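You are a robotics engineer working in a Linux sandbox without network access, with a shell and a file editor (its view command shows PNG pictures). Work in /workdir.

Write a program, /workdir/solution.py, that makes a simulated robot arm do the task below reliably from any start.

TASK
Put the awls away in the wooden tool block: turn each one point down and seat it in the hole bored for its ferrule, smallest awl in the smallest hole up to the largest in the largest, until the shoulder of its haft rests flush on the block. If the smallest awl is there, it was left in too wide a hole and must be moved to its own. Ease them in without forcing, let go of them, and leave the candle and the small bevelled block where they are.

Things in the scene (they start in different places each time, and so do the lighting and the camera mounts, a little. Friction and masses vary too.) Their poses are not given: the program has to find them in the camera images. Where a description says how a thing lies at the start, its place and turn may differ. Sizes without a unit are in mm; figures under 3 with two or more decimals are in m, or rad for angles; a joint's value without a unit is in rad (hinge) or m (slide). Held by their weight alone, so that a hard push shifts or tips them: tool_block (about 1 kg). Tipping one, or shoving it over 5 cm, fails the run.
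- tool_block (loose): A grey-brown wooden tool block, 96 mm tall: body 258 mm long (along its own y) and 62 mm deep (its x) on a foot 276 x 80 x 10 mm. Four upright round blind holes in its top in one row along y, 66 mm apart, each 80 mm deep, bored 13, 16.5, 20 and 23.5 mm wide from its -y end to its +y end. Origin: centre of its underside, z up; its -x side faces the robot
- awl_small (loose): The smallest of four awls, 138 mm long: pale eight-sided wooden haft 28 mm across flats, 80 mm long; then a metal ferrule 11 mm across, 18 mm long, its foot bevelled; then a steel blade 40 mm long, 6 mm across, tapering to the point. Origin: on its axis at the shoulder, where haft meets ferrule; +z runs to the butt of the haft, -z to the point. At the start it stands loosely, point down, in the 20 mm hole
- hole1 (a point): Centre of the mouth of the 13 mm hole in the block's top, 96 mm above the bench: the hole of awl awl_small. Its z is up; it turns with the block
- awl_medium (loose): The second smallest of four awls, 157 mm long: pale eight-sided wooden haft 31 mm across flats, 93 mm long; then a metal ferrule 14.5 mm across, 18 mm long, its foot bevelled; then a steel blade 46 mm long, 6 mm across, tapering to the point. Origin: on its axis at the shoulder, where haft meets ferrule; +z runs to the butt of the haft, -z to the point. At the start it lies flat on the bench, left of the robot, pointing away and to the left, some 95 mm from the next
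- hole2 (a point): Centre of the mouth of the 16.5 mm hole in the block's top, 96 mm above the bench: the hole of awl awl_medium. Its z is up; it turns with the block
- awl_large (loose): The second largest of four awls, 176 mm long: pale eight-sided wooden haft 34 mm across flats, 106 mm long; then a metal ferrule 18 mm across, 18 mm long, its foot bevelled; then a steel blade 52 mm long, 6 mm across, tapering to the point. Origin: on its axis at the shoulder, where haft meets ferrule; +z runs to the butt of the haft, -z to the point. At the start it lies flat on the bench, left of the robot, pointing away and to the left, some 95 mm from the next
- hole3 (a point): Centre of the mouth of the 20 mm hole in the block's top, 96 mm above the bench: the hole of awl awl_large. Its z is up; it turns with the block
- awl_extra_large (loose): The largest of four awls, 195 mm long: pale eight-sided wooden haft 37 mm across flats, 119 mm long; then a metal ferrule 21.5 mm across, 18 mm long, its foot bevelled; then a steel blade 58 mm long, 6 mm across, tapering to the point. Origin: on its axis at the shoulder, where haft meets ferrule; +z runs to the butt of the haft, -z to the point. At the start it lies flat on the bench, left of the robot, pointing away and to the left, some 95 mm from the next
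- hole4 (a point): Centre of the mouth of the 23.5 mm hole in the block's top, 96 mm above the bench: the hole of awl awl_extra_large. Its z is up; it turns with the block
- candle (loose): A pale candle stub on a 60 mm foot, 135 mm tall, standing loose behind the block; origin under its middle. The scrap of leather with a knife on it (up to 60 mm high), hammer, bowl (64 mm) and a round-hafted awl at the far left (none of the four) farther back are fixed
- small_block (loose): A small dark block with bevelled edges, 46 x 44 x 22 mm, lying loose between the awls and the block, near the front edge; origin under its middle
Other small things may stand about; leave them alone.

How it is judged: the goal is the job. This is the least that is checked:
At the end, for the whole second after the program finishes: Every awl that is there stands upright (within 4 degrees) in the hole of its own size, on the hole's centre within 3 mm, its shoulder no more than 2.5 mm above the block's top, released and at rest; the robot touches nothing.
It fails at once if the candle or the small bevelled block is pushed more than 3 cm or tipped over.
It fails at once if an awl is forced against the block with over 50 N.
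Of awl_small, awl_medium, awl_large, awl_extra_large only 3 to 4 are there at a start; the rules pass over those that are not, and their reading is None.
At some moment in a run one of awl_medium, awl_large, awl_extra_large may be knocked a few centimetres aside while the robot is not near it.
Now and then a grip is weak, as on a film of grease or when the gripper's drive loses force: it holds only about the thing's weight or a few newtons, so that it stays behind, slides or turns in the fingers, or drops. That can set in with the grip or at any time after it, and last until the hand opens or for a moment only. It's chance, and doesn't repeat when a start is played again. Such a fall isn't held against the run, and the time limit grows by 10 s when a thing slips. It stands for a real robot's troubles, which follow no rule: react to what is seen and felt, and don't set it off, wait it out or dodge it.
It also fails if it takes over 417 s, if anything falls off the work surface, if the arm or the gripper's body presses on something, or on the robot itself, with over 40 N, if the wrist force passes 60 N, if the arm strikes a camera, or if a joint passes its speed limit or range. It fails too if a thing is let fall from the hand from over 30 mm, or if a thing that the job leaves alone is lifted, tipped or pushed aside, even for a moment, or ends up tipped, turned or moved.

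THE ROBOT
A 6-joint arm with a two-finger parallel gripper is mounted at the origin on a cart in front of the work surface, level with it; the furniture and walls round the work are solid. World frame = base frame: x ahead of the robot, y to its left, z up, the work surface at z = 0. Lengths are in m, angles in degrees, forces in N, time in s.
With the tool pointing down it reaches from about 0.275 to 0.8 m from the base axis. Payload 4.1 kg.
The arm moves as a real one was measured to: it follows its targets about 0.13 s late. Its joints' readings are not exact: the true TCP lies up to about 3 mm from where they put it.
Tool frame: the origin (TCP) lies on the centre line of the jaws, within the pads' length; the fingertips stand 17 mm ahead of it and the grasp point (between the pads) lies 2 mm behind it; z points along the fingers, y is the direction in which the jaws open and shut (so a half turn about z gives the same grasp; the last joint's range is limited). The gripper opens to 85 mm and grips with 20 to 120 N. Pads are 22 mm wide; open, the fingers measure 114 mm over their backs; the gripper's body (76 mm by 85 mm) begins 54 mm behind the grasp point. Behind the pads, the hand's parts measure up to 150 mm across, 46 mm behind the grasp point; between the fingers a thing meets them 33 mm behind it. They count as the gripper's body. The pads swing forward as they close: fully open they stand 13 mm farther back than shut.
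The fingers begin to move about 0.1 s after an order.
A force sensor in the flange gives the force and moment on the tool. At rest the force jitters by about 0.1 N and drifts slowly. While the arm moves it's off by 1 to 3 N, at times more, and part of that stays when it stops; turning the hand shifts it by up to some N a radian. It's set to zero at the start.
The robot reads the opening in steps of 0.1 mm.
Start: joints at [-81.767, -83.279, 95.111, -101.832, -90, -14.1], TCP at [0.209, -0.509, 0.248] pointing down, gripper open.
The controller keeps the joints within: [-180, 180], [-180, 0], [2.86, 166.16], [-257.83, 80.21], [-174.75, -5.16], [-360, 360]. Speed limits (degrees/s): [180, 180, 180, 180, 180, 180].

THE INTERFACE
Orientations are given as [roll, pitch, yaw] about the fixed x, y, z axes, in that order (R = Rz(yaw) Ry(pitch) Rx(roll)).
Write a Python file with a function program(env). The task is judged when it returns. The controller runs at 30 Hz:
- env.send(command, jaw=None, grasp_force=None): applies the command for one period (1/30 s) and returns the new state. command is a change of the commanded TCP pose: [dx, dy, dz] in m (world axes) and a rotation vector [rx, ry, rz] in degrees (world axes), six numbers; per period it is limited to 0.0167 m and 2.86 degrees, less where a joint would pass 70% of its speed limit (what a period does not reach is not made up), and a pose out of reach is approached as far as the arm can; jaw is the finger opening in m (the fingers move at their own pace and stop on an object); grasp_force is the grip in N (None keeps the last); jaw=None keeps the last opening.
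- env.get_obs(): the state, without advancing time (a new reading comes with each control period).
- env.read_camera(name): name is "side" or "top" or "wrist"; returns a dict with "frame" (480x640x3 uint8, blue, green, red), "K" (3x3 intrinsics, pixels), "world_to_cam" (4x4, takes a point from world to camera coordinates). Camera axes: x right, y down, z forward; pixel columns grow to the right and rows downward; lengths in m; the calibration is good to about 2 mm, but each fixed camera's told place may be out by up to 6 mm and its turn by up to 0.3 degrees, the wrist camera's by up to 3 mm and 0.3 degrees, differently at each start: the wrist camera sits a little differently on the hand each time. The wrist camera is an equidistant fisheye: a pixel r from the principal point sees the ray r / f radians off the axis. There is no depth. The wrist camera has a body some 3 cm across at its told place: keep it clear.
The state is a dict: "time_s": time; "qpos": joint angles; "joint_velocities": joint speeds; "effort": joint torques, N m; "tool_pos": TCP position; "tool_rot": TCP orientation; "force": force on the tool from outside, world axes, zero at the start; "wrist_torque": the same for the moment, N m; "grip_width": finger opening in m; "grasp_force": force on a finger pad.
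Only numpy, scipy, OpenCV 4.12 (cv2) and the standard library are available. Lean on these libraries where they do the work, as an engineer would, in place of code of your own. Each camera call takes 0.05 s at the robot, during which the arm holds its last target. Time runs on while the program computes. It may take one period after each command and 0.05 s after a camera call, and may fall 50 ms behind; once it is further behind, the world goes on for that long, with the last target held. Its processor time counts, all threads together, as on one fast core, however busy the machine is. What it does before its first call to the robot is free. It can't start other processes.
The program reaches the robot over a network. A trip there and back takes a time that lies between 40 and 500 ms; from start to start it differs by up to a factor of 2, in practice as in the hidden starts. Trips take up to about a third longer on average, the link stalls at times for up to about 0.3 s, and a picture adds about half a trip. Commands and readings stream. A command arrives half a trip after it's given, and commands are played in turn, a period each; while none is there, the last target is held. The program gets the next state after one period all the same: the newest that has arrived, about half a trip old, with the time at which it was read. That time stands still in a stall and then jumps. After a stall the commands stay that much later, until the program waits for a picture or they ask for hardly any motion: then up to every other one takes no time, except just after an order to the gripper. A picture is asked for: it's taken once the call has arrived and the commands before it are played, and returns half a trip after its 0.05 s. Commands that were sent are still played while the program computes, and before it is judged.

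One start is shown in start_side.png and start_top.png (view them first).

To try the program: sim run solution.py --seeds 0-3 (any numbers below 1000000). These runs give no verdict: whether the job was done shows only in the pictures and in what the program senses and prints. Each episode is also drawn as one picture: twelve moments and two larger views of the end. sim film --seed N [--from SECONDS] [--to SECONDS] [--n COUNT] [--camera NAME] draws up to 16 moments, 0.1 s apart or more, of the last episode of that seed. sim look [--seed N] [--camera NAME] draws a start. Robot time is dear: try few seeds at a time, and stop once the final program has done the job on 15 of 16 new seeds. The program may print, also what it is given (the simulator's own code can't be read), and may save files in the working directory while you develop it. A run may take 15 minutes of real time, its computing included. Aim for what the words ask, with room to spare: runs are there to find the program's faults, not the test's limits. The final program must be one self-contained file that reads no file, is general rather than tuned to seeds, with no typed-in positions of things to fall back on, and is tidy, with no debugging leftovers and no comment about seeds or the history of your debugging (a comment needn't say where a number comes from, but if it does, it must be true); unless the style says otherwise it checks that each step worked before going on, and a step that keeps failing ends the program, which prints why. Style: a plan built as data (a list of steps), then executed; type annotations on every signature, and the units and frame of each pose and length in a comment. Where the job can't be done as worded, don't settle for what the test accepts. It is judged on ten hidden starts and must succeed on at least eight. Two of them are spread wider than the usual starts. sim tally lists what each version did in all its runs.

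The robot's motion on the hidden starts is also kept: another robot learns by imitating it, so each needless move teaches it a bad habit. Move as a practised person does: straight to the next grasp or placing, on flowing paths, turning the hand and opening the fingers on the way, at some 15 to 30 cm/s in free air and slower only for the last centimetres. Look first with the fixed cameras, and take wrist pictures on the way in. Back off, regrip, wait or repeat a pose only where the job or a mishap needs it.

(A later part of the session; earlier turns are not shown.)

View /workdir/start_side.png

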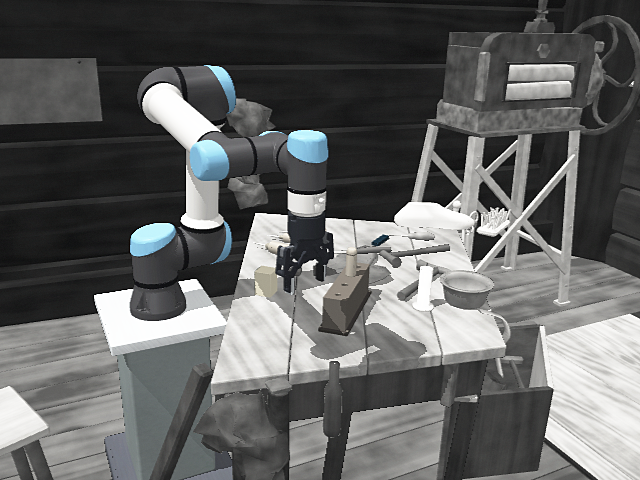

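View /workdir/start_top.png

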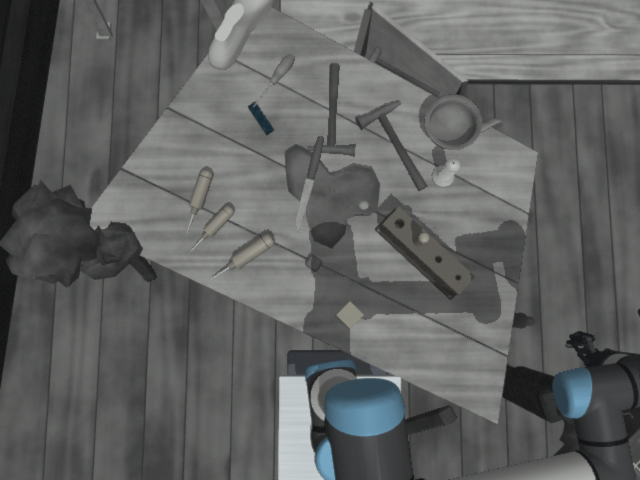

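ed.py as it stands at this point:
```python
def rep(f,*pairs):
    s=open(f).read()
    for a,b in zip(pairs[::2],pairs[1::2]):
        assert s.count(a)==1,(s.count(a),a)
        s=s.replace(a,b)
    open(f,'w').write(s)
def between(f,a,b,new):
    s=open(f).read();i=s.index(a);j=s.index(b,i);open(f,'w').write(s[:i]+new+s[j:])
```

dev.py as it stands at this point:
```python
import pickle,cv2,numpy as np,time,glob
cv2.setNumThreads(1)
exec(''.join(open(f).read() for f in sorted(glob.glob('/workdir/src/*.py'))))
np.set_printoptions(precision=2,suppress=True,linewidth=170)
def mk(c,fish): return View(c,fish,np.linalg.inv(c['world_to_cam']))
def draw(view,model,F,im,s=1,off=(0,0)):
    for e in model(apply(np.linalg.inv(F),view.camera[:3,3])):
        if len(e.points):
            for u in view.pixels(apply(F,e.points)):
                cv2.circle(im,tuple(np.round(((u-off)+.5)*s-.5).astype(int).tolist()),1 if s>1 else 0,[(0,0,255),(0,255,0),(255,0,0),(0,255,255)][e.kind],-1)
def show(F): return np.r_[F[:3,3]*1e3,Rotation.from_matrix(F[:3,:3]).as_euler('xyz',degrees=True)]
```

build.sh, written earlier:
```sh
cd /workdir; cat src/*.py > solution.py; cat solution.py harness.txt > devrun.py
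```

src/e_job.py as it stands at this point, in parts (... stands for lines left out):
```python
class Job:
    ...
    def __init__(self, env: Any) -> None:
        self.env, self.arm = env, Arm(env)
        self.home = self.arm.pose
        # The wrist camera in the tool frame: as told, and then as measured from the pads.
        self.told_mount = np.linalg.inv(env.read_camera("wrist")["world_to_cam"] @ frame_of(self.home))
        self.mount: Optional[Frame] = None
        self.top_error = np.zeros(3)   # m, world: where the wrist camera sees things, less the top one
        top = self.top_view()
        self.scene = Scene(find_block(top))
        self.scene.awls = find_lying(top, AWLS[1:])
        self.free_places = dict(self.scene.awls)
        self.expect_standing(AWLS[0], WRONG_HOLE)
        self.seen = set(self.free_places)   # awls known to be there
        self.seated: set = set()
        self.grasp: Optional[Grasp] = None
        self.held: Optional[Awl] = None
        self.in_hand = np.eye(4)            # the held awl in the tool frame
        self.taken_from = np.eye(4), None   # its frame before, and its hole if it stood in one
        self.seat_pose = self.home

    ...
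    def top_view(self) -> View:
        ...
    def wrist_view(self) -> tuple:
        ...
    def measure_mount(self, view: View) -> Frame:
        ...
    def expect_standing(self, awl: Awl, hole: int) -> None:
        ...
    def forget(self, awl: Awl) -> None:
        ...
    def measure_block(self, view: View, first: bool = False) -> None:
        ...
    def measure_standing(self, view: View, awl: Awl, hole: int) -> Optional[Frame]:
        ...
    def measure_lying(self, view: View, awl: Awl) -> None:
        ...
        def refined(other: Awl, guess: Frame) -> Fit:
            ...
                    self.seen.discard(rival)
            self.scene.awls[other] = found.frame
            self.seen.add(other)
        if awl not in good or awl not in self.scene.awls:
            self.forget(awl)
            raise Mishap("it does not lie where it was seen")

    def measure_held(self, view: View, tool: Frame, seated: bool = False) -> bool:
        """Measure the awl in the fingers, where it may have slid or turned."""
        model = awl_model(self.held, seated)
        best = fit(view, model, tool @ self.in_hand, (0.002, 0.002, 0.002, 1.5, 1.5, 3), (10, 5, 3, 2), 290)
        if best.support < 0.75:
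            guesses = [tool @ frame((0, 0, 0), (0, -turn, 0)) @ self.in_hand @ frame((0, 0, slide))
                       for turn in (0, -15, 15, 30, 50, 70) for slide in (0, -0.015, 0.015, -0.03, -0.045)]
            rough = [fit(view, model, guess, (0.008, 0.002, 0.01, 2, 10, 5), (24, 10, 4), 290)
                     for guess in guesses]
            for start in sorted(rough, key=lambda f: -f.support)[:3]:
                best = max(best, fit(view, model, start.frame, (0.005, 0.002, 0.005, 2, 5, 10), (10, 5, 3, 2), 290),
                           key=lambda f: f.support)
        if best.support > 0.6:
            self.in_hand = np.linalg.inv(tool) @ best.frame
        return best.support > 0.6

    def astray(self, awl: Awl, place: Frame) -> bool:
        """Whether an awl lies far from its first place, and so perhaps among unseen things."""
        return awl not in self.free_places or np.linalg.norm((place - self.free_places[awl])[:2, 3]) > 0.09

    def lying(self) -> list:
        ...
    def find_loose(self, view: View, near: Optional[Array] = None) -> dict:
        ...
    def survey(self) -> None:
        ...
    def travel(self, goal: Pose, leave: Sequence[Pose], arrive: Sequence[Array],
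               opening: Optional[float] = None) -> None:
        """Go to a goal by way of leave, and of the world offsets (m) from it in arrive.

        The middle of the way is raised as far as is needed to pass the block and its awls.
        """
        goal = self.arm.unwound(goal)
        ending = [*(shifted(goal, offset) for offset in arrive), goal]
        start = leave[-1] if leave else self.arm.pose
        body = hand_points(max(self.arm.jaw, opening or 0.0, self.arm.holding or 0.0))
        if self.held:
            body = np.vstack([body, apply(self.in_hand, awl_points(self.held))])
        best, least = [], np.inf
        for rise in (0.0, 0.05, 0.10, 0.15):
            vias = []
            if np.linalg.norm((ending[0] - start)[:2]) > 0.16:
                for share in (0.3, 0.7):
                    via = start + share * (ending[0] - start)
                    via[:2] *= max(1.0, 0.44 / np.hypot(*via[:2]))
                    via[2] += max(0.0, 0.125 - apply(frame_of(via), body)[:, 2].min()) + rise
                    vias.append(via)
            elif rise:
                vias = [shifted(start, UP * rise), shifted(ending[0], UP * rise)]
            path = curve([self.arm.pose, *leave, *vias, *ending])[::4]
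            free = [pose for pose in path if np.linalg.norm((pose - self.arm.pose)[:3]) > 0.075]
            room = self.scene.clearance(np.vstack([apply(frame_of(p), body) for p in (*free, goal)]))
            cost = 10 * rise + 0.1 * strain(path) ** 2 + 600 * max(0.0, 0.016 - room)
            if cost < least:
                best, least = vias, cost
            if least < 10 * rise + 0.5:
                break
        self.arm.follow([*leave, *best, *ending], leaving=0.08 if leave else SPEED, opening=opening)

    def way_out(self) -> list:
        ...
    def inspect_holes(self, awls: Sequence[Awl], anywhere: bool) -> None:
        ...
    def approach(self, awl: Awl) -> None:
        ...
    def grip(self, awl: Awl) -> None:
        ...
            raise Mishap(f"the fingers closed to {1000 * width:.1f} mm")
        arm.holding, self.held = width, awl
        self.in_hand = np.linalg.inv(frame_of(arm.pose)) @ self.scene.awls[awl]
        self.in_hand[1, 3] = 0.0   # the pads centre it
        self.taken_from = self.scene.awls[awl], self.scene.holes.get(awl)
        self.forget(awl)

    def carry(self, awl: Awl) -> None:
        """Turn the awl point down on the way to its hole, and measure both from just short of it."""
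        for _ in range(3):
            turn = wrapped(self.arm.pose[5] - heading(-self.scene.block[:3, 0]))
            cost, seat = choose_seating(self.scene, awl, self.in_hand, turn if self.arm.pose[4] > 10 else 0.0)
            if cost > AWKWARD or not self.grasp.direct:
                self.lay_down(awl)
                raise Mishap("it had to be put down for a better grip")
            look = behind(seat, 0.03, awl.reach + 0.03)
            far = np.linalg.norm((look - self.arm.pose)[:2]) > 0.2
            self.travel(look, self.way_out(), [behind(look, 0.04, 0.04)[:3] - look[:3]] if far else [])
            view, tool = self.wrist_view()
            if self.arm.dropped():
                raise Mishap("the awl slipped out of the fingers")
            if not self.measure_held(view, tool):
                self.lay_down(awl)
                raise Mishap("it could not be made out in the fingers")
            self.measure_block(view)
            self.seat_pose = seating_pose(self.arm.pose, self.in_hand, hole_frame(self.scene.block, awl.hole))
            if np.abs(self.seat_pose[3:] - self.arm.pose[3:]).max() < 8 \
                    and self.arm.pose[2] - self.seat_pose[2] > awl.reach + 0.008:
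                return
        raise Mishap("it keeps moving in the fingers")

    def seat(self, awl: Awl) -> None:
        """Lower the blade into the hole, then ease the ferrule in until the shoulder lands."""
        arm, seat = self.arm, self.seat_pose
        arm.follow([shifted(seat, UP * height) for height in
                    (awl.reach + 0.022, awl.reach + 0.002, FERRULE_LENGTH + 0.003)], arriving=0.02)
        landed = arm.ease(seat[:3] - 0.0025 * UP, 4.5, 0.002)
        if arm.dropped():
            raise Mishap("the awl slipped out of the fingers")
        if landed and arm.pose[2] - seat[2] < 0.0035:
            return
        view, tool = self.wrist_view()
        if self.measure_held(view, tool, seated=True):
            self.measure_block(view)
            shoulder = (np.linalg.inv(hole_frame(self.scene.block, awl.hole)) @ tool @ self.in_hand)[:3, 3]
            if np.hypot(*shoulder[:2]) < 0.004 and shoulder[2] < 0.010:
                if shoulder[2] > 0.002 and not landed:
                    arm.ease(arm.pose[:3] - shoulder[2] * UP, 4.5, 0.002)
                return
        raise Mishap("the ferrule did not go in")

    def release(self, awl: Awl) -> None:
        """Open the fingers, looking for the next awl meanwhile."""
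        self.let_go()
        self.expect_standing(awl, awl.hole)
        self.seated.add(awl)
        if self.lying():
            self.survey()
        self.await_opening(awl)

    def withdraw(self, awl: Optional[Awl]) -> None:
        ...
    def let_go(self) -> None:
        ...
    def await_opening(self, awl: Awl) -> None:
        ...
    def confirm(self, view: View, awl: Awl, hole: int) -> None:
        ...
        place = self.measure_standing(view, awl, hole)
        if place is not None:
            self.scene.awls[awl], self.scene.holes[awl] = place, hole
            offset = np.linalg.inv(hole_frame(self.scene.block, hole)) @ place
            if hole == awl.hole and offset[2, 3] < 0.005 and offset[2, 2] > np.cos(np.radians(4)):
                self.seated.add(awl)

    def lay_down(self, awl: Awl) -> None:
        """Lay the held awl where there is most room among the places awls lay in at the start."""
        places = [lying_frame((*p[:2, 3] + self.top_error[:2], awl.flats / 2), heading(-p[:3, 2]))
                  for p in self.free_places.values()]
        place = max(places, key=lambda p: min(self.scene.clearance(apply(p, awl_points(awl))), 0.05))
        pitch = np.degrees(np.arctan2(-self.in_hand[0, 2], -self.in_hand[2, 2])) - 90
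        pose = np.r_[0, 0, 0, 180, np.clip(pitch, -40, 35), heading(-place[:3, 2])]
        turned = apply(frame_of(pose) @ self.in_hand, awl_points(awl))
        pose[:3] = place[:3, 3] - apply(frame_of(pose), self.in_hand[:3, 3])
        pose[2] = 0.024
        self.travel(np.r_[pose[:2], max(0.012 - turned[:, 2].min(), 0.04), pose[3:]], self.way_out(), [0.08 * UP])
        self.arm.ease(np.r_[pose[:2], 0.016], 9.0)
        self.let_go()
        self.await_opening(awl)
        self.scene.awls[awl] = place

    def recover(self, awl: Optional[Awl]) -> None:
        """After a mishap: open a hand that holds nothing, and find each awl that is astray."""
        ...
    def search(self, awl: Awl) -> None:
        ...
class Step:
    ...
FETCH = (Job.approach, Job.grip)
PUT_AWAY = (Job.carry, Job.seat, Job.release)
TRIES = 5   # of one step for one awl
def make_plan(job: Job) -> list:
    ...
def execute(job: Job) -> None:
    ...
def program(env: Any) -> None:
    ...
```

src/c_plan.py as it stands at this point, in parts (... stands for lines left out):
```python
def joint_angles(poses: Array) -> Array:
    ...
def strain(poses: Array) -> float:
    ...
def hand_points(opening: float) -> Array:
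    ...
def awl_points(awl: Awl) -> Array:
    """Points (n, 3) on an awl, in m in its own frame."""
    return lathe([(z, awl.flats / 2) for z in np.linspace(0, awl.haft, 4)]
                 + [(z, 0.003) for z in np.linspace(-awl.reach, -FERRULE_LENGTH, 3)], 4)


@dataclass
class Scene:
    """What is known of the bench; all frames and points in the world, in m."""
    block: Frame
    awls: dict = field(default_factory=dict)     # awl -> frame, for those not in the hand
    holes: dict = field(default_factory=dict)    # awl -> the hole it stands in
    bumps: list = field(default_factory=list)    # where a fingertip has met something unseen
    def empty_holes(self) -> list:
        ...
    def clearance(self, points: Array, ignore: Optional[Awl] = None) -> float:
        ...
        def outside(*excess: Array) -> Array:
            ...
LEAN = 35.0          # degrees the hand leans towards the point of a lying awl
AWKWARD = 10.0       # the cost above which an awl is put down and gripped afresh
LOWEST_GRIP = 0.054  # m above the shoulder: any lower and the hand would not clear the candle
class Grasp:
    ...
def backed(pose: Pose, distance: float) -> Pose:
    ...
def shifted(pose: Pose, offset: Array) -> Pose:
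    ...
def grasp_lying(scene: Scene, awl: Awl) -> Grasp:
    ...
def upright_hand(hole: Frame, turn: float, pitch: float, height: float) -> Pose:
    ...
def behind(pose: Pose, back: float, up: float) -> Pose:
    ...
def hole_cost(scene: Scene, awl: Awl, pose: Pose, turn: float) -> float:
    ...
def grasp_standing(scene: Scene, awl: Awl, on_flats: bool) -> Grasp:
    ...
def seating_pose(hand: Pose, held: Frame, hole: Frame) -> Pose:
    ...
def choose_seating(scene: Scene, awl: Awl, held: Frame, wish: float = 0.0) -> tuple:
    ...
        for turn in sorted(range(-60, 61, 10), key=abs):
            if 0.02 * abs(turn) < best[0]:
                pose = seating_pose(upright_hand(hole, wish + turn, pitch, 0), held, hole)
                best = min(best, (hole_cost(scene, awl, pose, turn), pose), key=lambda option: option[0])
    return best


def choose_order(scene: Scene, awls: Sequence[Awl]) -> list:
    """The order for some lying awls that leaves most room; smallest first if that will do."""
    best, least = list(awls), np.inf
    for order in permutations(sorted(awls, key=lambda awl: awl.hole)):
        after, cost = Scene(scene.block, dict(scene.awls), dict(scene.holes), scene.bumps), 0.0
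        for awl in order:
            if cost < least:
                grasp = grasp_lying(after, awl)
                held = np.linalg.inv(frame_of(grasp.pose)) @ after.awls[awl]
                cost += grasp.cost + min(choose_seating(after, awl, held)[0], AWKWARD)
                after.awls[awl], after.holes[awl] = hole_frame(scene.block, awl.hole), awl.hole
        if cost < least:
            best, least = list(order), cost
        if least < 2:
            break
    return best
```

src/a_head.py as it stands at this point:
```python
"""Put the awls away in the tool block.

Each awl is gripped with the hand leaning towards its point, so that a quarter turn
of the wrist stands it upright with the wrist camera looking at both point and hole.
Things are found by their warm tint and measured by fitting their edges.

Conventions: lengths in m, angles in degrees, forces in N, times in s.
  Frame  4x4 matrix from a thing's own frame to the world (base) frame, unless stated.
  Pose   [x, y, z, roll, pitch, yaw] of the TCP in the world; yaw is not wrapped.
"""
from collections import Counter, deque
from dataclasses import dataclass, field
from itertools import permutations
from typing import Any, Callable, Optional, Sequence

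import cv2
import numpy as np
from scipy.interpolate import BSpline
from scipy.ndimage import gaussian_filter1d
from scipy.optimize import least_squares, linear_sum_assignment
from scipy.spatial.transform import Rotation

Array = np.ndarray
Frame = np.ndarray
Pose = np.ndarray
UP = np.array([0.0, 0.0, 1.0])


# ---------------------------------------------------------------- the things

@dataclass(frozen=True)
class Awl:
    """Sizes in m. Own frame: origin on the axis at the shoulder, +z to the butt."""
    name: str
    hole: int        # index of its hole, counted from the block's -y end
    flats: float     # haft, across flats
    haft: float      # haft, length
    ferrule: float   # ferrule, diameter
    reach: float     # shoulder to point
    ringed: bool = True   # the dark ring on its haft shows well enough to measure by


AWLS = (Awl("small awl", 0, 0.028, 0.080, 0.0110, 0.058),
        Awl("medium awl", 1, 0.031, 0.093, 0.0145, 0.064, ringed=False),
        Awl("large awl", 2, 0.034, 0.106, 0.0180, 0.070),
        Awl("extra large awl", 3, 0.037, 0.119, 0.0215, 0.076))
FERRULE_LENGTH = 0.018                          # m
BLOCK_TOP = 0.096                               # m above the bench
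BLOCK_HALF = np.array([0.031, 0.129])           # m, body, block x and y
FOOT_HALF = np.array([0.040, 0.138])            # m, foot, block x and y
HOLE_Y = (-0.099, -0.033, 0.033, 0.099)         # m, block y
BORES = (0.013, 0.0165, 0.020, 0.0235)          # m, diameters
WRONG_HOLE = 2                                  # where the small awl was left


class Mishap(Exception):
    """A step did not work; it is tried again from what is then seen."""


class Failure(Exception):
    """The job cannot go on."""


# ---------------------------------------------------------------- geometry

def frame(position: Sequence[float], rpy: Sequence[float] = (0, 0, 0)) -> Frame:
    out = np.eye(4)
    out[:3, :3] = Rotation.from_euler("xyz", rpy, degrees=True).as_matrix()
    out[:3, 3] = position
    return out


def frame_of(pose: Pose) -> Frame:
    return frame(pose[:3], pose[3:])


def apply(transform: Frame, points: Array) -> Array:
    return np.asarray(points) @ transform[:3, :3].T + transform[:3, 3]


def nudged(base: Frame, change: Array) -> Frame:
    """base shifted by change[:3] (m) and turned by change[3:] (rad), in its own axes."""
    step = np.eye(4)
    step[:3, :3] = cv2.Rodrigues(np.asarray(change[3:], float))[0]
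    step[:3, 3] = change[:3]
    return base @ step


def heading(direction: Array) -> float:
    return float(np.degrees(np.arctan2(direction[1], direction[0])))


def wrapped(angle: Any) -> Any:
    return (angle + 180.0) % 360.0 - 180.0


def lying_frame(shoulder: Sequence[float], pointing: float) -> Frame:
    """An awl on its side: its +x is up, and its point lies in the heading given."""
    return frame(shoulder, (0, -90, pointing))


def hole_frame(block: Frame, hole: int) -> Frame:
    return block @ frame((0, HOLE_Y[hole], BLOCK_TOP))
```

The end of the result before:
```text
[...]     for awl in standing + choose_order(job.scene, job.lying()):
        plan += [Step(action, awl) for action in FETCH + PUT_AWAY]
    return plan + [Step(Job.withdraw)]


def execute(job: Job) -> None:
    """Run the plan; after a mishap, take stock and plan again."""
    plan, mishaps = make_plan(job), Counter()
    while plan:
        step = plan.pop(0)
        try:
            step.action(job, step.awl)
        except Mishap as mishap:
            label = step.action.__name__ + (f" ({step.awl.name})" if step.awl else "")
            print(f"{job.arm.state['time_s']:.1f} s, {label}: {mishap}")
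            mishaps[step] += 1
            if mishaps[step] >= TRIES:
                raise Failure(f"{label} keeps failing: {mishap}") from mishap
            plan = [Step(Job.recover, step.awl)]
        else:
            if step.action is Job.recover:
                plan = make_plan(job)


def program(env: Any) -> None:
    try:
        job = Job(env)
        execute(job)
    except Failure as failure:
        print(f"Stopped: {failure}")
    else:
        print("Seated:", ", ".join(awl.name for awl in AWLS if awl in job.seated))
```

```bash
cd /workdir; python3 - <<'E'
from ed import *
J='src/e_job.py'
between(J,"        view, tool = self.wrist_view()\n        if self.measure_held(view, tool, seated=True)","    def release(",'''        # It stopped early or not at all: it is caught on the rim, or has slid in the fingers.
        view, tool = self.wrist_view()
        seen = fit(view, awl_model(awl, seated=True), hole_frame(self.scene.block, awl.hole)
                   @ frame((0, 0, 0), (0, 0, heading((np.linalg.inv(self.scene.block) @ tool @ self.in_hand)[:3, 0]))),
                   (0.002, 0.002, 0.002, 1.5, 1.5, 5), (6, 3, 2), 290)
        shoulder = (np.linalg.inv(hole_frame(self.scene.block, awl.hole)) @ seen.frame)[:3, 3]
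        if seen.support > 0.7 and np.linalg.norm(shoulder) < 0.004:
            return
        arm.follow([shifted(seat, UP * (awl.reach + 0.04))], leaving=0.05)
        raise Mishap("the ferrule did not go in")

''')
rep(J,'''        seen = fit(view, awl_model(awl, seated=True), hole_frame(self.scene.block, awl.hole)
                   @ frame((0, 0, 0), (0, 0, heading((np.linalg.inv(self.scene.block) @ tool @ self.in_hand)[:3, 0]))),
                   (0.002, 0.002, 0.002, 1.5, 1.5, 5), (6, 3, 2), 290)
        shoulder = (np.linalg.inv(hole_frame(self.scene.block, awl.hole)) @ seen.frame)[:3, 3]
        if seen.support > 0.7 and np.linalg.norm(shoulder) < 0.004:
''','''        home = frame_of(seat) @ self.in_hand
        seen = fit(view, awl_model(awl, seated=True), home, (0.002, 0.002, 0.002, 1.5, 1.5, 5), (6, 3, 2), 290)
        if seen.support > 0.75 and np.linalg.norm((seen.frame - home)[:3, 3]) < 0.004:
''',"has slid in the fingers.\n        view, tool =","has slid in the fingers.\n        view, _ =",
"def measure_held(self, view: View, tool: Frame, seated: bool = False)","def measure_held(self, view: View, tool: Frame)","awl_model(self.held, seated)","awl_model(self.held)")
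rep('harness.txt',"        o=s.e.send(c,jaw=jaw","""        if _EV:
            for key,(at,n,extra) in list(FAULTS.items()):
                k=len(_LOG)-_EV[-1][2]
                if key==_EV[-1][:2] and k>=at and _J[0].held:
                    if k>=at+n: FAULTS.pop(key)
                    else: jaw=_J[0].held.flats+extra
        o=s.e.send(c,jaw=jaw""","class _Env:","FAULTS={};MISAIM={}\nclass _Env:",
"        f(job,awl)\n","        if f.__name__=='seat' and awl.hole in MISAIM: job.seat_pose=shifted(job.seat_pose,np.array(MISAIM.pop(awl.hole)))\n        f(job,awl)\n")
E
sh build.sh
(cat devrun.py; echo "FAULTS.update({('carry',2):(45,12,.015),('carry',3):(22,5,.002)});MISAIM.update({0:(.0045,0,0),2:(0,.0028,0)})") > f1.py; sim run f1.py --seeds 0
(cat devrun.py; echo "FAULTS.update({('carry',0):(24,14,.015),('carry',2):(75,12,.015),('seat',3):(34,6,.002)})") > f2.py; sim run f2.py --seeds 5
```

```text
seed 0: ran (68.07 s, 0.97 s of it while the program computed)
  peaks (forces smoothed over 0.04 s; joint_speed as a share of its limit): {'wrist_N': 35.7, 'joint_speed': 0.65}
  printed:
    9.5 s, seat (small awl): the ferrule did not go in
      seat 0 dz 3.0 rpy [ 179.8   43.8 -226.2] t 13.7 Fxy before contact 3.0
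    21.7 s, carry (large awl): the awl slipped out of the fingers
    29.6 s, carry (extra large awl): the awl slipped out of the fingers
      seat 3 dz 0.7 rpy [ 179.8   55.3 -214.8] t 41.2 Fxy before contact 2.5
    54.0 s, carry (large awl): it had to be put down for a better grip
      seat 2 dz 0.6 rpy [ 179.5   55.4 -214.4] t 64.0 Fxy before contact 3.5
    Seated: small awl, large awl, extra large awl
      final [(0, [0.5, -0.4, -0.2]), (2, [-0.3, 0.9, -0.1]), (3, [0.7, 0.1, 0.7])]
    d/run_226522079.pkl mount [ 1.3 -1.3  0.7]
seed 0 drawn, picture: /workdir/pics/film_23_0.png
1 run
seed 5: stopped at 24.85 s: the force at the wrist passed 60 N (24.85 s, 1.07 s of it while the program computed)
  peaks (forces smoothed over 0.04 s; joint_speed as a share of its limit): {'wrist_N': 60.01, 'joint_speed': 0.67}
  printed:
    8.4 s, carry (small awl): the awl slipped out of the fingers
    10.8 s, approach (small awl): it does not stand in that hole
seed 5 drawn, picture: /workdir/pics/film_24_5.png
1 run
```

View /workdir/pics/film_23_0.png

View /workdir/pics/film_24_5.png

```bash
cd /workdir; ls -t d | head -3; sim film --seed 5 --from 7 --to 24.8 --n 16 --camera wrist
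```

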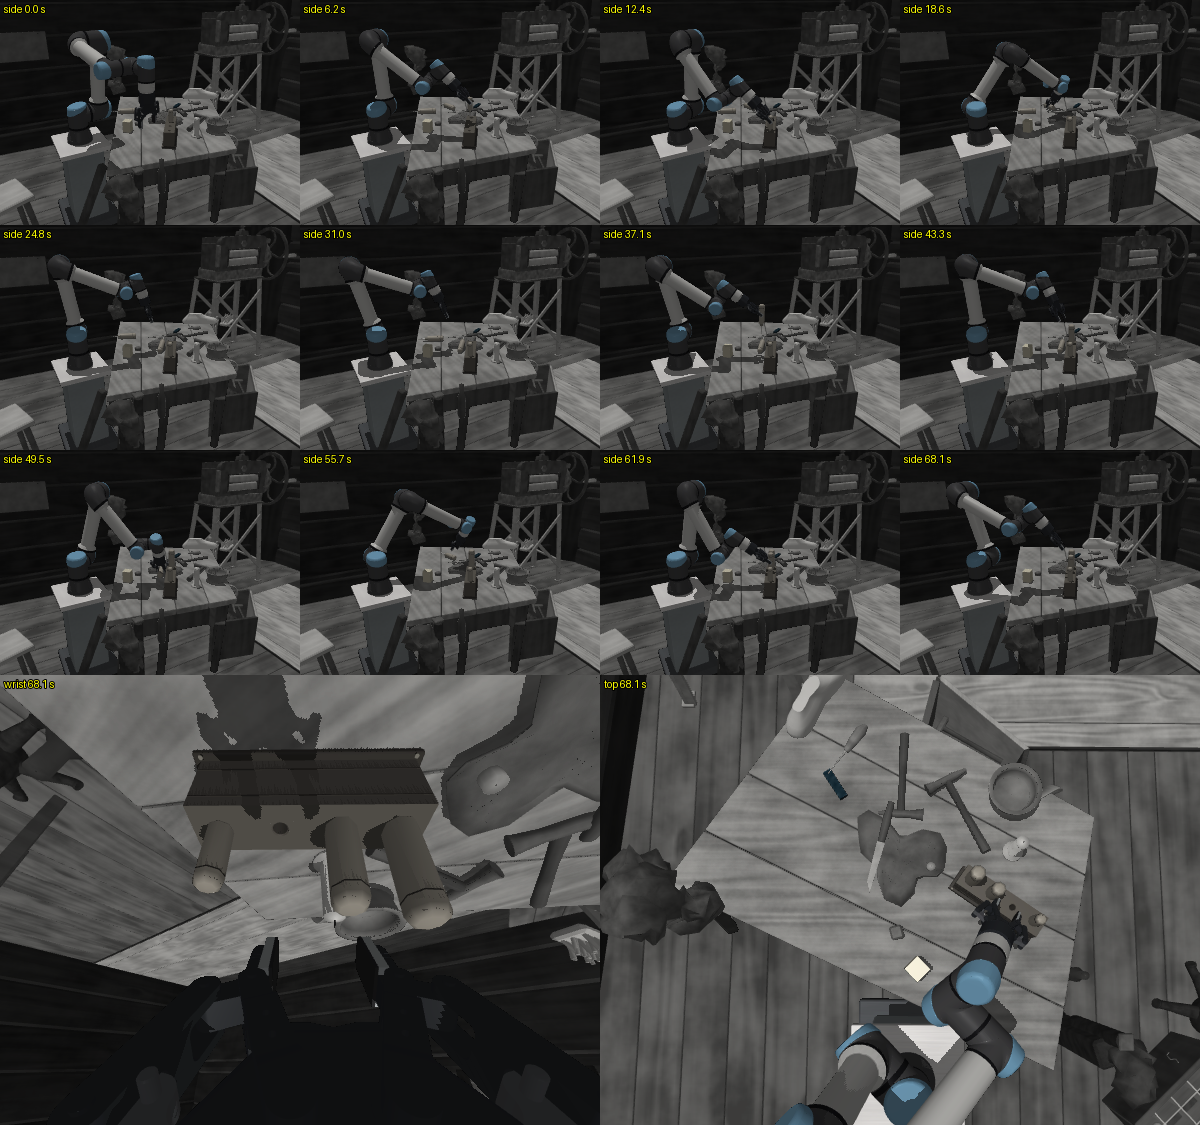

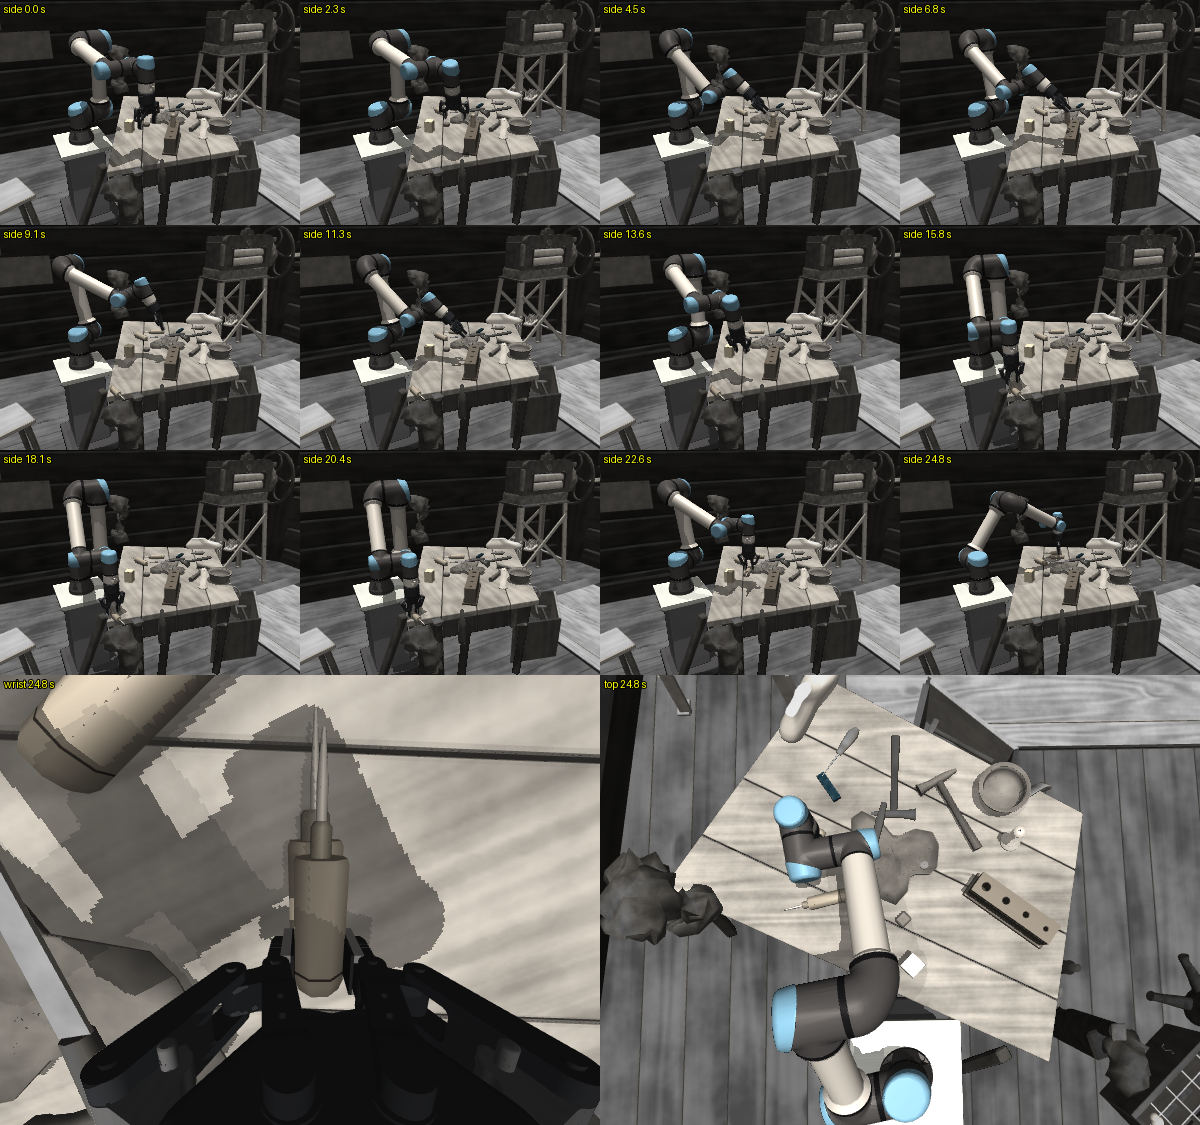

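```text
run_226522079.pkl
run_225340958.pkl
run_225295297.pkl
picture: /workdir/pics/part_1_5.png
```

```bash
cd /workdir; python3 - <<'E'
from ed import *
P='src/c_plan.py';J='src/e_job.py'
rep(P,"    bumps: list =","    starts: dict = field(default_factory=dict)   # awl -> frame at the start, for those that lay\n    bumps: list =",
"after, cost = Scene(scene.block, dict(scene.awls), dict(scene.holes), scene.bumps), 0.0","after, cost = replace(scene, awls=dict(scene.awls), holes=dict(scene.holes)), 0.0",
"                after.awls[awl], after.holes","                if not grasp.direct and free_place(after, awl) is None:\n                    cost += 3 * AWKWARD\n                after.awls[awl], after.holes",
"def choose_order(",'''def free_place(scene: Scene, awl: Awl) -> Optional[Frame]:
    """Where an awl can be laid: at or between the places in which awls lay at the start."""
    best, most = None, 0.02
    for one, other in combinations_with_replacement(scene.starts.values(), 2):
        place = lying_frame((*(one + other)[:2, 3] / 2, awl.flats / 2), heading(-(one + other)[:3, 2]))
        room = min(scene.clearance(apply(place, awl_points(awl)), awl), 0.05)
        if room > most:
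            best, most = place, room
    return best


def choose_order(''')
rep('src/a_head.py',"import dataclass, field","import dataclass, field, replace","import permutations","import combinations_with_replacement, permutations")
rep(J,"self.free_places = dict(self.scene.awls)","self.scene.starts = dict(self.scene.awls)","set(self.free_places)","set(self.scene.starts)",
"        return awl not in self.free_places or np.linalg.norm((place - self.free_places[awl])[:2, 3]) > 0.09","        start = self.scene.starts.get(awl)\n        return start is None or np.linalg.norm((place - start)[:2, 3]) > 0.09",
"               opening: Optional[float] = None) -> None:\n        \"\"\"Go to","               opening: Optional[float] = None, arriving: float = SPEED) -> None:\n        \"\"\"Go to",
"leaving=0.08 if leave else SPEED, opening=opening)","0.08 if leave else SPEED, arriving, opening)")
between(J,"    def lay_down(","        self.let_go()\n        self.await_opening(awl)\n        self.scene.awls[awl] = place",'''    def lay_down(self, awl: Awl) -> None:
        """Lay the held awl on a free part of the bench, to grip it afresh there."""
        place = free_place(self.scene, awl)
        if place is None:
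            raise Failure(f"there is no room to put the {awl.name} down for a better grip")
        pitch = np.degrees(np.arctan2(-self.in_hand[0, 2], -self.in_hand[2, 2])) - 90
        pose = np.r_[0, 0, 0, 180, np.clip(pitch, -40, 35), heading(-place[:3, 2])]
        hanging = -apply(frame_of(pose) @ self.in_hand, awl_points(awl))[:, 2].min()   # m below the TCP
        pose[:3] = place[:3, 3] - apply(frame_of(pose), self.in_hand[:3, 3])
        pose[2] = max(hanging + 0.012, 0.036)
        self.travel(pose, self.way_out(), [0.08 * UP], arriving=0.04)
        self.arm.ease(np.r_[pose[:2], 0.016], 9.0)
''')
E
sh build.sh
(cat devrun.py; echo "FAULTS.update({('carry',0):(24,14,.015),('carry',2):(75,12,.015),('seat',3):(34,6,.002)})") > f2.py; sim run f2.py --seeds 5,9,10 | grep -v drawn
```

```text
seed 5: ran (9.48 s, 1.0 s of it while the program computed)
  peaks (forces smoothed over 0.04 s; joint_speed as a share of its limit): {'wrist_N': 2.54, 'joint_speed': 0.63}
  printed:
    Stopped: there is no room to put the small awl down for a better grip
      final []
    d/run_226629336.pkl mount [-2.3 -1.  -1.5]
seed 9: ran (68.78 s, 1.57 s of it while the program computed)
  peaks (forces smoothed over 0.04 s; joint_speed as a share of its limit): {'wrist_N': 29.03, 'joint_speed': 0.68}
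  printed:
    8.8 s, carry (small awl): the awl slipped out of the fingers
    11.3 s, approach (small awl): it does not stand in that hole
      seat 0 dz 1.9 rpy [ 180.4   56.2 -238.3] t 27.2 Fxy before contact 3.0
      seat 1 dz 1.1 rpy [ 180.2   55.6 -228.4] t 39.9 Fxy before contact 3.8
      seat 2 dz 0.8 rpy [ 180.    55.8 -228.5] t 52.6 Fxy before contact 3.2
      seat 3 dz 20.0 rpy [ 180.1   55.5 -228.4] t 64.3 Fxy before contact 2.0
    Seated: small awl, medium awl, large awl, extra large awl
      final [(0, [1.1, -0.5, -0.4]), (3, [0.7, 0.3, -0.3]), (2, [0.4, 0.2, -0.2]), (1, [0.1, -0.4, -0.0])]
    d/run_226743934.pkl mount [-0.3 -1.5  0.9]
seed 10: ran (9.46 s, 0.62 s of it while the program computed)
  peaks (forces smoothed over 0.04 s; joint_speed as a share of its limit): {'wrist_N': 2.56, 'joint_speed': 0.66}
  printed:
    Stopped: there is no room to put the small awl down for a better grip
      final []
    d/run_226631559.pkl mount [ 1.4  1.5 -1.4]
3 run
```

```bash
cd /workdir; python3 - <<'E'
from ed import *
J='src/e_job.py'
between(J,"    def carry(","    def seat(",'''    def carry(self, awl: Awl) -> None:
        """Turn the awl point down on the way to its hole, and measure both from just short of it."""
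        arm = self.arm
        for _ in range(3):
            turn = wrapped(arm.pose[5] - heading(-self.scene.block[:3, 0])) if arm.pose[4] > 10 else 0.0
            cost, seat = choose_seating(self.scene, awl, self.in_hand, np.clip(turn, -45, 45))
            if cost > AWKWARD or not self.grasp.direct:
                break
            look = behind(seat, 0.03, awl.reach + 0.03)
            far = np.linalg.norm((look - arm.pose)[:2]) > 0.2
            self.travel(look, self.way_out(), [behind(look, 0.04, 0.04)[:3] - look[:3]] if far else [])
            view, tool = self.wrist_view()
            measured = not arm.dropped() and self.measure_held(view, tool)
            if arm.wait_for(arm.dropped, 0.0 if measured else 0.8):
                raise Mishap("the awl slipped out of the fingers")
            if measured:
                self.measure_block(view)
                self.seat_pose = seating_pose(arm.pose, self.in_hand, hole_frame(self.scene.block, awl.hole))
                change = arm.pose - self.seat_pose
                if np.abs(change[3:]).max() < 8 and change[2] > awl.reach + 0.008:
                    return
        self.lay_down(awl)
        raise Mishap("it had to be put down for a better grip")

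''')
E
sh build.sh
(cat devrun.py; echo "FAULTS.update({('carry',0):(12,6,-.00005),('carry',1):(22,10,-.00008),('carry',2):(25,14,-.00005),('carry',3):(40,10,-.0001)})") > f2.py; sim run f2.py --seeds 11,12 | grep -v drawn
```

```text
seed 11: ran (34.93 s, 0.72 s of it while the program computed)
  peaks (forces smoothed over 0.04 s; joint_speed as a share of its limit): {'wrist_N': 14.49, 'joint_speed': 0.67}
  printed:
      seat 0 dz 1.1 rpy [ 180.4   45.2 -232.1] t 10.4 Fxy before contact 2.7
      seat 1 dz 1.3 rpy [ 180.2   55.1 -222.5] t 22.0 Fxy before contact 3.2
      seat 2 dz 1.4 rpy [ 180.3   55.2 -222.4] t 33.0 Fxy before contact 3.2
    33.3 s, approach (extra large awl): the way there is out of reach
    33.3 s, approach (extra large awl): the way there is out of reach
    33.3 s, approach (extra large awl): the way there is out of reach
    33.3 s, approach (extra large awl): the way there is out of reach
    33.3 s, approach (extra large awl): the way there is out of reach
    Stopped: approach (extra large awl) keeps failing: the way there is out of reach
      final [(0, [0.0, 0.0, 0.0]), (1, [0.0, -0.0, 0.0]), (2, [0.0, 0.0, 0.0])]
    d/run_226853901.pkl mount [ 2.1 -1.1 -0.9]
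seed 12: ran (55.36 s, 0.82 s of it while the program computed)
  peaks (forces smoothed over 0.04 s; joint_speed as a share of its limit): {'wrist_N': 16.75, 'joint_speed': 0.68}
  printed:
      seat 0 dz 1.7 rpy [ 179.9   46.2 -222.6] t 11.8 Fxy before contact 2.6
      seat 1 dz 0.8 rpy [ 180.1   55.6 -229.1] t 25.4 Fxy before contact 3.1
      seat 2 dz 0.3 rpy [ 179.9   55.6 -229.2] t 38.1 Fxy before contact 3.3
      seat 3 dz 0.5 rpy [ 180.    55.3 -229.1] t 51.0 Fxy before contact 2.3
    Seated: small awl, medium awl, large awl, extra large awl
      final [(2, [0.3, 0.2, -0.4]), (1, [0.7, 0.0, -0.2]), (3, [0.5, 0.4, -0.2]), (0, [1.5, -0.9, -0.4])]
    d/run_226893696.pkl mount [-1.3 -0.1  1.4]
2 run
```

```bash
cd /workdir; cat > t11.py <<'E'
from dev import *
import sys,dev
c=dict(pickle.load(open('d/p0.pkl','rb'))['top'])
import os
if not os.path.exists('d/scenes.pkl'):
    S=[]
    for i in range(140):
        c['frame']=cv2.imread(f'looks/top_{i}.png');v=mk(c,False);S.append((find_block(v),{a.hole:f for a,f in find_lying(v,AWLS[1:]).items()}))
    pickle.dump(S,open('d/scenes.pkl','wb'))
S=pickle.load(open('d/scenes.pkl','rb'))
class Env:
    def get_obs(s): return dict(tool_pos=np.array([.209,-.509,.248]),tool_rot=np.array([180,0,-67.67]),qpos=[-81.77,0,0,0,0,-14.1],grip_width=.085,force=np.zeros(3),time_s=0,grasp_force=30)
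    def read_camera(s,n): return c
def dry(B,L):
    j=Job.__new__(Job);j.arm=Arm(Env());j.held=None;j.in_hand=np.eye(4);j.scene=Scene(B,{AWLS[h]:f for h,f in L.items()});j.scene.starts=dict(j.scene.awls);j.expect_standing(AWLS[0],2);j.seen=set();j.seated=set();j.mount=np.eye(4);j.home=j.arm.pose
    R=dict(q3=0,q3min=180,room=1,groom=1,qd=0,low=1,lean=35,s=1,notes=[])
    def follow(w,leaving=SPEED,arriving=SPEED,opening=None):
        a=j.arm;path=curve([a.pose,*w])
        if strain(path)>25: raise Mishap('reach '+stage[0])
        P=timed(path,leaving,arriving);q=joint_angles(P);R['q3']=max(R['q3'],q[:,2].max());R['q3min']=min(R['q3min'],q[:,2].min());R['qd']=max(R['qd'],np.abs(np.diff(q,axis=0)).max()*30 if len(q)>1 else 0)
        if stage[0] in('approach','carry','withdraw'):
            hp=hand_points(a.holding or min(a.jaw,.055))
            for p in P[::2]:
                far=np.linalg.norm((p-P[0])[:3])>.075
                pts=np.vstack([hp,apply(j.in_hand,awl_points(j.held))]) if j.held and far else hp
                if far or (not j.held and P[0][2]>.1): R['room']=min(R['room'],j.scene.clearance(apply(frame_of(p),pts),None if far else stage[2]))
        a.pose=P[-1]
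        if opening:a.jaw=opening
    a=j.arm;a.follow=follow;a.ease=lambda g,*x:(setattr(a,'pose',np.r_[g,a.pose[3:]]),stage[0]=='seat')[1];a.close=lambda:j.grasp.width;a.wait_for=lambda c,s:s>1;a.send=lambda p:0;a.dropped=lambda:False
    j.wrist_view=lambda:(None,frame_of(a.pose));j.measure_block=lambda *x:0;j.measure_standing=lambda v,aw,h:hole_frame(B,h)@frame((0,0,0),(0,0,np.random.uniform(-22,22)));j.measure_lying=lambda *x:0;j.measure_held=lambda *x:True;j.survey=lambda:0
    stage=[None,None,None];plan=make_plan(j);n=0
    while plan:
        st=plan.pop(0);stage[0]=st.action.__name__
        try: st.action(j,st.awl)
        except Mishap as m:
            R['notes'].append(f'{st.awl and st.awl.hole} {m}');n+=1;plan=make_plan(j) if n<3 else []
        if stage[0]=='release':stage[2]=st.awl
        if stage[0]=='grip' and st.awl.hole: R['groom']=min(R['groom'],j.grasp.room);R['lean']=min(R['lean'],-j.grasp.pose[4]);R['s']=min(R['s'],np.linalg.inv(j.in_hand)[2,3])
    return R
if __name__=='__main__':
  for i,(B,L) in enumerate(S):
    R=dry(B,L)
    if R['notes'] or R['q3']>156 or R['room']<.008 or R['groom']<.004 or R['qd']>110 or R['q3min']<15 or R['lean']<35 or R['s']<.05: print(i,{k:(round(float(v),3) if k!='notes' else v) for k,v in R.items() if k!='low'})
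  print('far',sorted([(round(float(np.hypot(*apply(f,UP*.055)[:2])),3),round(heading(-f[:3,2])-heading(f[:3,3]))%360,i) for i,(B,L) in enumerate(S) for f in L.values()])[-14:])
E
python3 t11.py
```

```text
2 {'q3': 135.463, 'q3min': 75.402, 'room': 0.015, 'groom': 0.008, 'qd': 99.274, 'lean': 35.0, 's': 0.054, 'notes': ['3 reach approach', '3 reach approach', '3 reach approach']}
5 {'q3': 140.71, 'q3min': 93.939, 'room': 0.024, 'groom': 1.0, 'qd': 99.266, 'lean': 35.0, 's': 1.0, 'notes': ['2 reach approach', '2 reach approach', '2 reach approach']}
18 {'q3': 148.076, 'q3min': 5.186, 'room': 0.008, 'groom': 0.008, 'qd': 99.953, 'lean': 35.0, 's': 0.054, 'notes': []}
25 {'q3': 130.903, 'q3min': 89.779, 'room': 0.025, 'groom': 1.0, 'qd': 80.048, 'lean': 35.0, 's': 1.0, 'notes': ['1 reach approach', '1 reach approach', '1 reach approach']}
28 {'q3': 139.124, 'q3min': 3.164, 'room': 0.008, 'groom': 0.008, 'qd': 100.165, 'lean': 28.0, 's': 0.054, 'notes': []}
34 {'q3': 135.548, 'q3min': 94.225, 'room': 0.024, 'groom': 1.0, 'qd': 100.039, 'lean': 35.0, 's': 1.0, 'notes': ['1 reach approach', '1 reach approach', '1 reach approach']}
47 {'q3': 130.96, 'q3min': 93.598, 'room': 0.025, 'groom': 1.0, 'qd': 99.067, 'lean': 35.0, 's': 1.0, 'notes': ['1 reach approach', '1 reach approach', '1 reach approach']}
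50 {'q3': 146.689, 'q3min': 95.061, 'room': 0.024, 'groom': 1.0, 'qd': 99.111, 'lean': 35.0, 's': 1.0, 'notes': ['1 reach approach', '1 reach approach', '1 reach approach']}
55 {'q3': 151.272, 'q3min': 9.994, 'room': 0.008, 'groom': 0.008, 'qd': 100.013, 'lean': 35.0, 's': 0.054, 'notes': []}
56 {'q3': 151.632, 'q3min': 58.13, 'room': 0.023, 'groom': 0.008, 'qd': 99.171, 'lean': 35.0, 's': 0.054, 'notes': ['2 reach approach', '2 reach approach', '2 reach approach']}
61 {'q3': 152.211, 'q3min': 19.575, 'room': 0.011, 'groom': 0.008, 'qd': 99.938, 'lean': 28.0, 's': 0.054, 'notes': []}
63 {'q3': 133.5, 'q3min': 93.59, 'room': 0.025, 'groom': 1.0, 'qd': 98.154, 'lean': 35.0, 's': 1.0, 'notes': ['1 reach approach', '1 reach approach', '1 reach approach']}
68 {'q3': 150.365, 'q3min': 80.172, 'room': 0.011, 'groom': 0.004, 'qd': 99.816, 'lean': 28.0, 's': 0.054, 'notes': []}
72 {'q3': 146.809, 'q3min': 41.037, 'room': 0.008, 'groom': 0.003, 'qd': 99.51, 'lean': 35.0, 's': 0.054, 'notes': []}
79 {'q3': 144.231, 'q3min': 95.065, 'room': 0.024, 'groom': 1.0, 'qd': 72.248, 'lean': 35.0, 's': 1.0, 'notes': ['1 reach approach', '1 reach approach', '1 reach approach']}
81 {'q3': 139.998, 'q3min': 89.477, 'room': 0.015, 'groom': 0.008, 'qd': 99.811, 'lean': 35.0, 's': 0.054, 'notes': ['3 reach approach', '3 reach approach', '3 reach approach']}
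89 {'q3': 148.506, 'q3min': 12.168, 'room': 0.011, 'groom': 0.008, 'qd': 99.923, 'lean': 35.0, 's': 0.054, 'notes': []}
90 {'q3': 148.537, 'q3min': 93.579, 'room': 0.018, 'groom': 1.0, 'qd': 82.049, 'lean': 35.0, 's': 1.0, 'notes': ['1 reach approach', '1 reach approach', '1 reach approach']}
91 {'q3': 138.643, 'q3min': 94.643, 'room': 0.024, 'groom': 1.0, 'qd': 99.19, 'lean': 35.0, 's': 1.0, 'notes': ['1 reach approach', '1 reach approach', '1 reach approach']}
93 {'q3': 149.295, 'q3min': 17.005, 'room': 0.008, 'groom': 0.008, 'qd': 99.673, 'lean': 28.0, 's': 0.054, 'notes': []}
94 {'q3': 138.83, 'q3min': 13.809, 'room': 0.024, 'groom': 0.005, 'qd': 99.525, 'lean': 28.0, 's': 0.054, 'notes': ['2 reach approach', '2 reach approach', '2 reach approach']}
95 {'q3': 152.757, 'q3min': 3.919, 'room': 0.009, 'groom': 0.008, 'qd': 100.4, 'lean': 28.0, 's': 0.054, 'notes': []}
100 {'q3': 139.306, 'q3min': 94.793, 'room': 0.025, 'groom': 1.0, 'qd': 98.543, 'lean': 35.0, 's': 1.0, 'notes': ['1 reach approach', '1 reach approach', '1 reach approach']}
105 {'q3': 126.28, 'q3min': 91.408, 'room': 0.024, 'groom': 1.0, 'qd': 99.964, 'lean': 35.0, 's': 1.0, 'notes': ['1 reach approach', '1 reach approach', '1 reach approach']}
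106 {'q3': 160.907, 'q3min': 51.764, 'room': 0.006, 'groom': 0.008, 'qd': 99.906, 'lean': 35.0, 's': 0.054, 'notes': []}
107 {'q3': 152.07, 'q3min': 9.821, 'room': 0.008, 'groom': 0.008, 'qd': 100.158, 'lean': 28.0, 's': 0.054, 'notes': []}
110 {'q3': 146.123, 'q3min': 30.828, 'room': 0.008, 'groom': 0.002, 'qd': 99.7, 'lean': 35.0, 's': 0.054, 'notes': []}
113 {'q3': 141.437, 'q3min': 67.582, 'room': 0.024, 'groom': 0.008, 'qd': 98.619, 'lean': 35.0, 's': 0.054, 'notes': ['3 reach approach', '3 reach approach', '3 reach approach']}
121 {'q3': 156.277, 'q3min': 23.176, 'room': 0.006, 'groom': 0.008, 'qd': 99.982, 'lean': 35.0, 's': 0.054, 'notes': []}
126 {'q3': 144.777, 'q3min': 66.524, 'room': 0.008, 'groom': 0.003, 'qd': 99.859, 'lean': 35.0, 's': 0.054, 'notes': []}
127 {'q3': 140.215, 'q3min': 17.504, 'room': 0.008, 'groom': 0.008, 'qd': 99.938, 'lean': 28.0, 's': 0.054, 'notes': []}
137 {'q3': 141.494, 'q3min': 18.289, 'room': 0.008, 'groom': 0.008, 'qd': 100.172, 'lean': 28.0, 's': 0.054, 'notes': []}
far [(0.75, 112, 76), (0.75, 124, 127), (0.75, 132, 105), (0.752, 111, 96), (0.753, 101, 17), (0.754, 107, 125), (0.754, 120, 79), (0.755, 95, 120), (0.757, 134, 63), (0.762, 123, 94), (0.764, 114, 95), (0.765, 100, 123), (0.776, 120, 100), (0.789, 117, 91)]
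```

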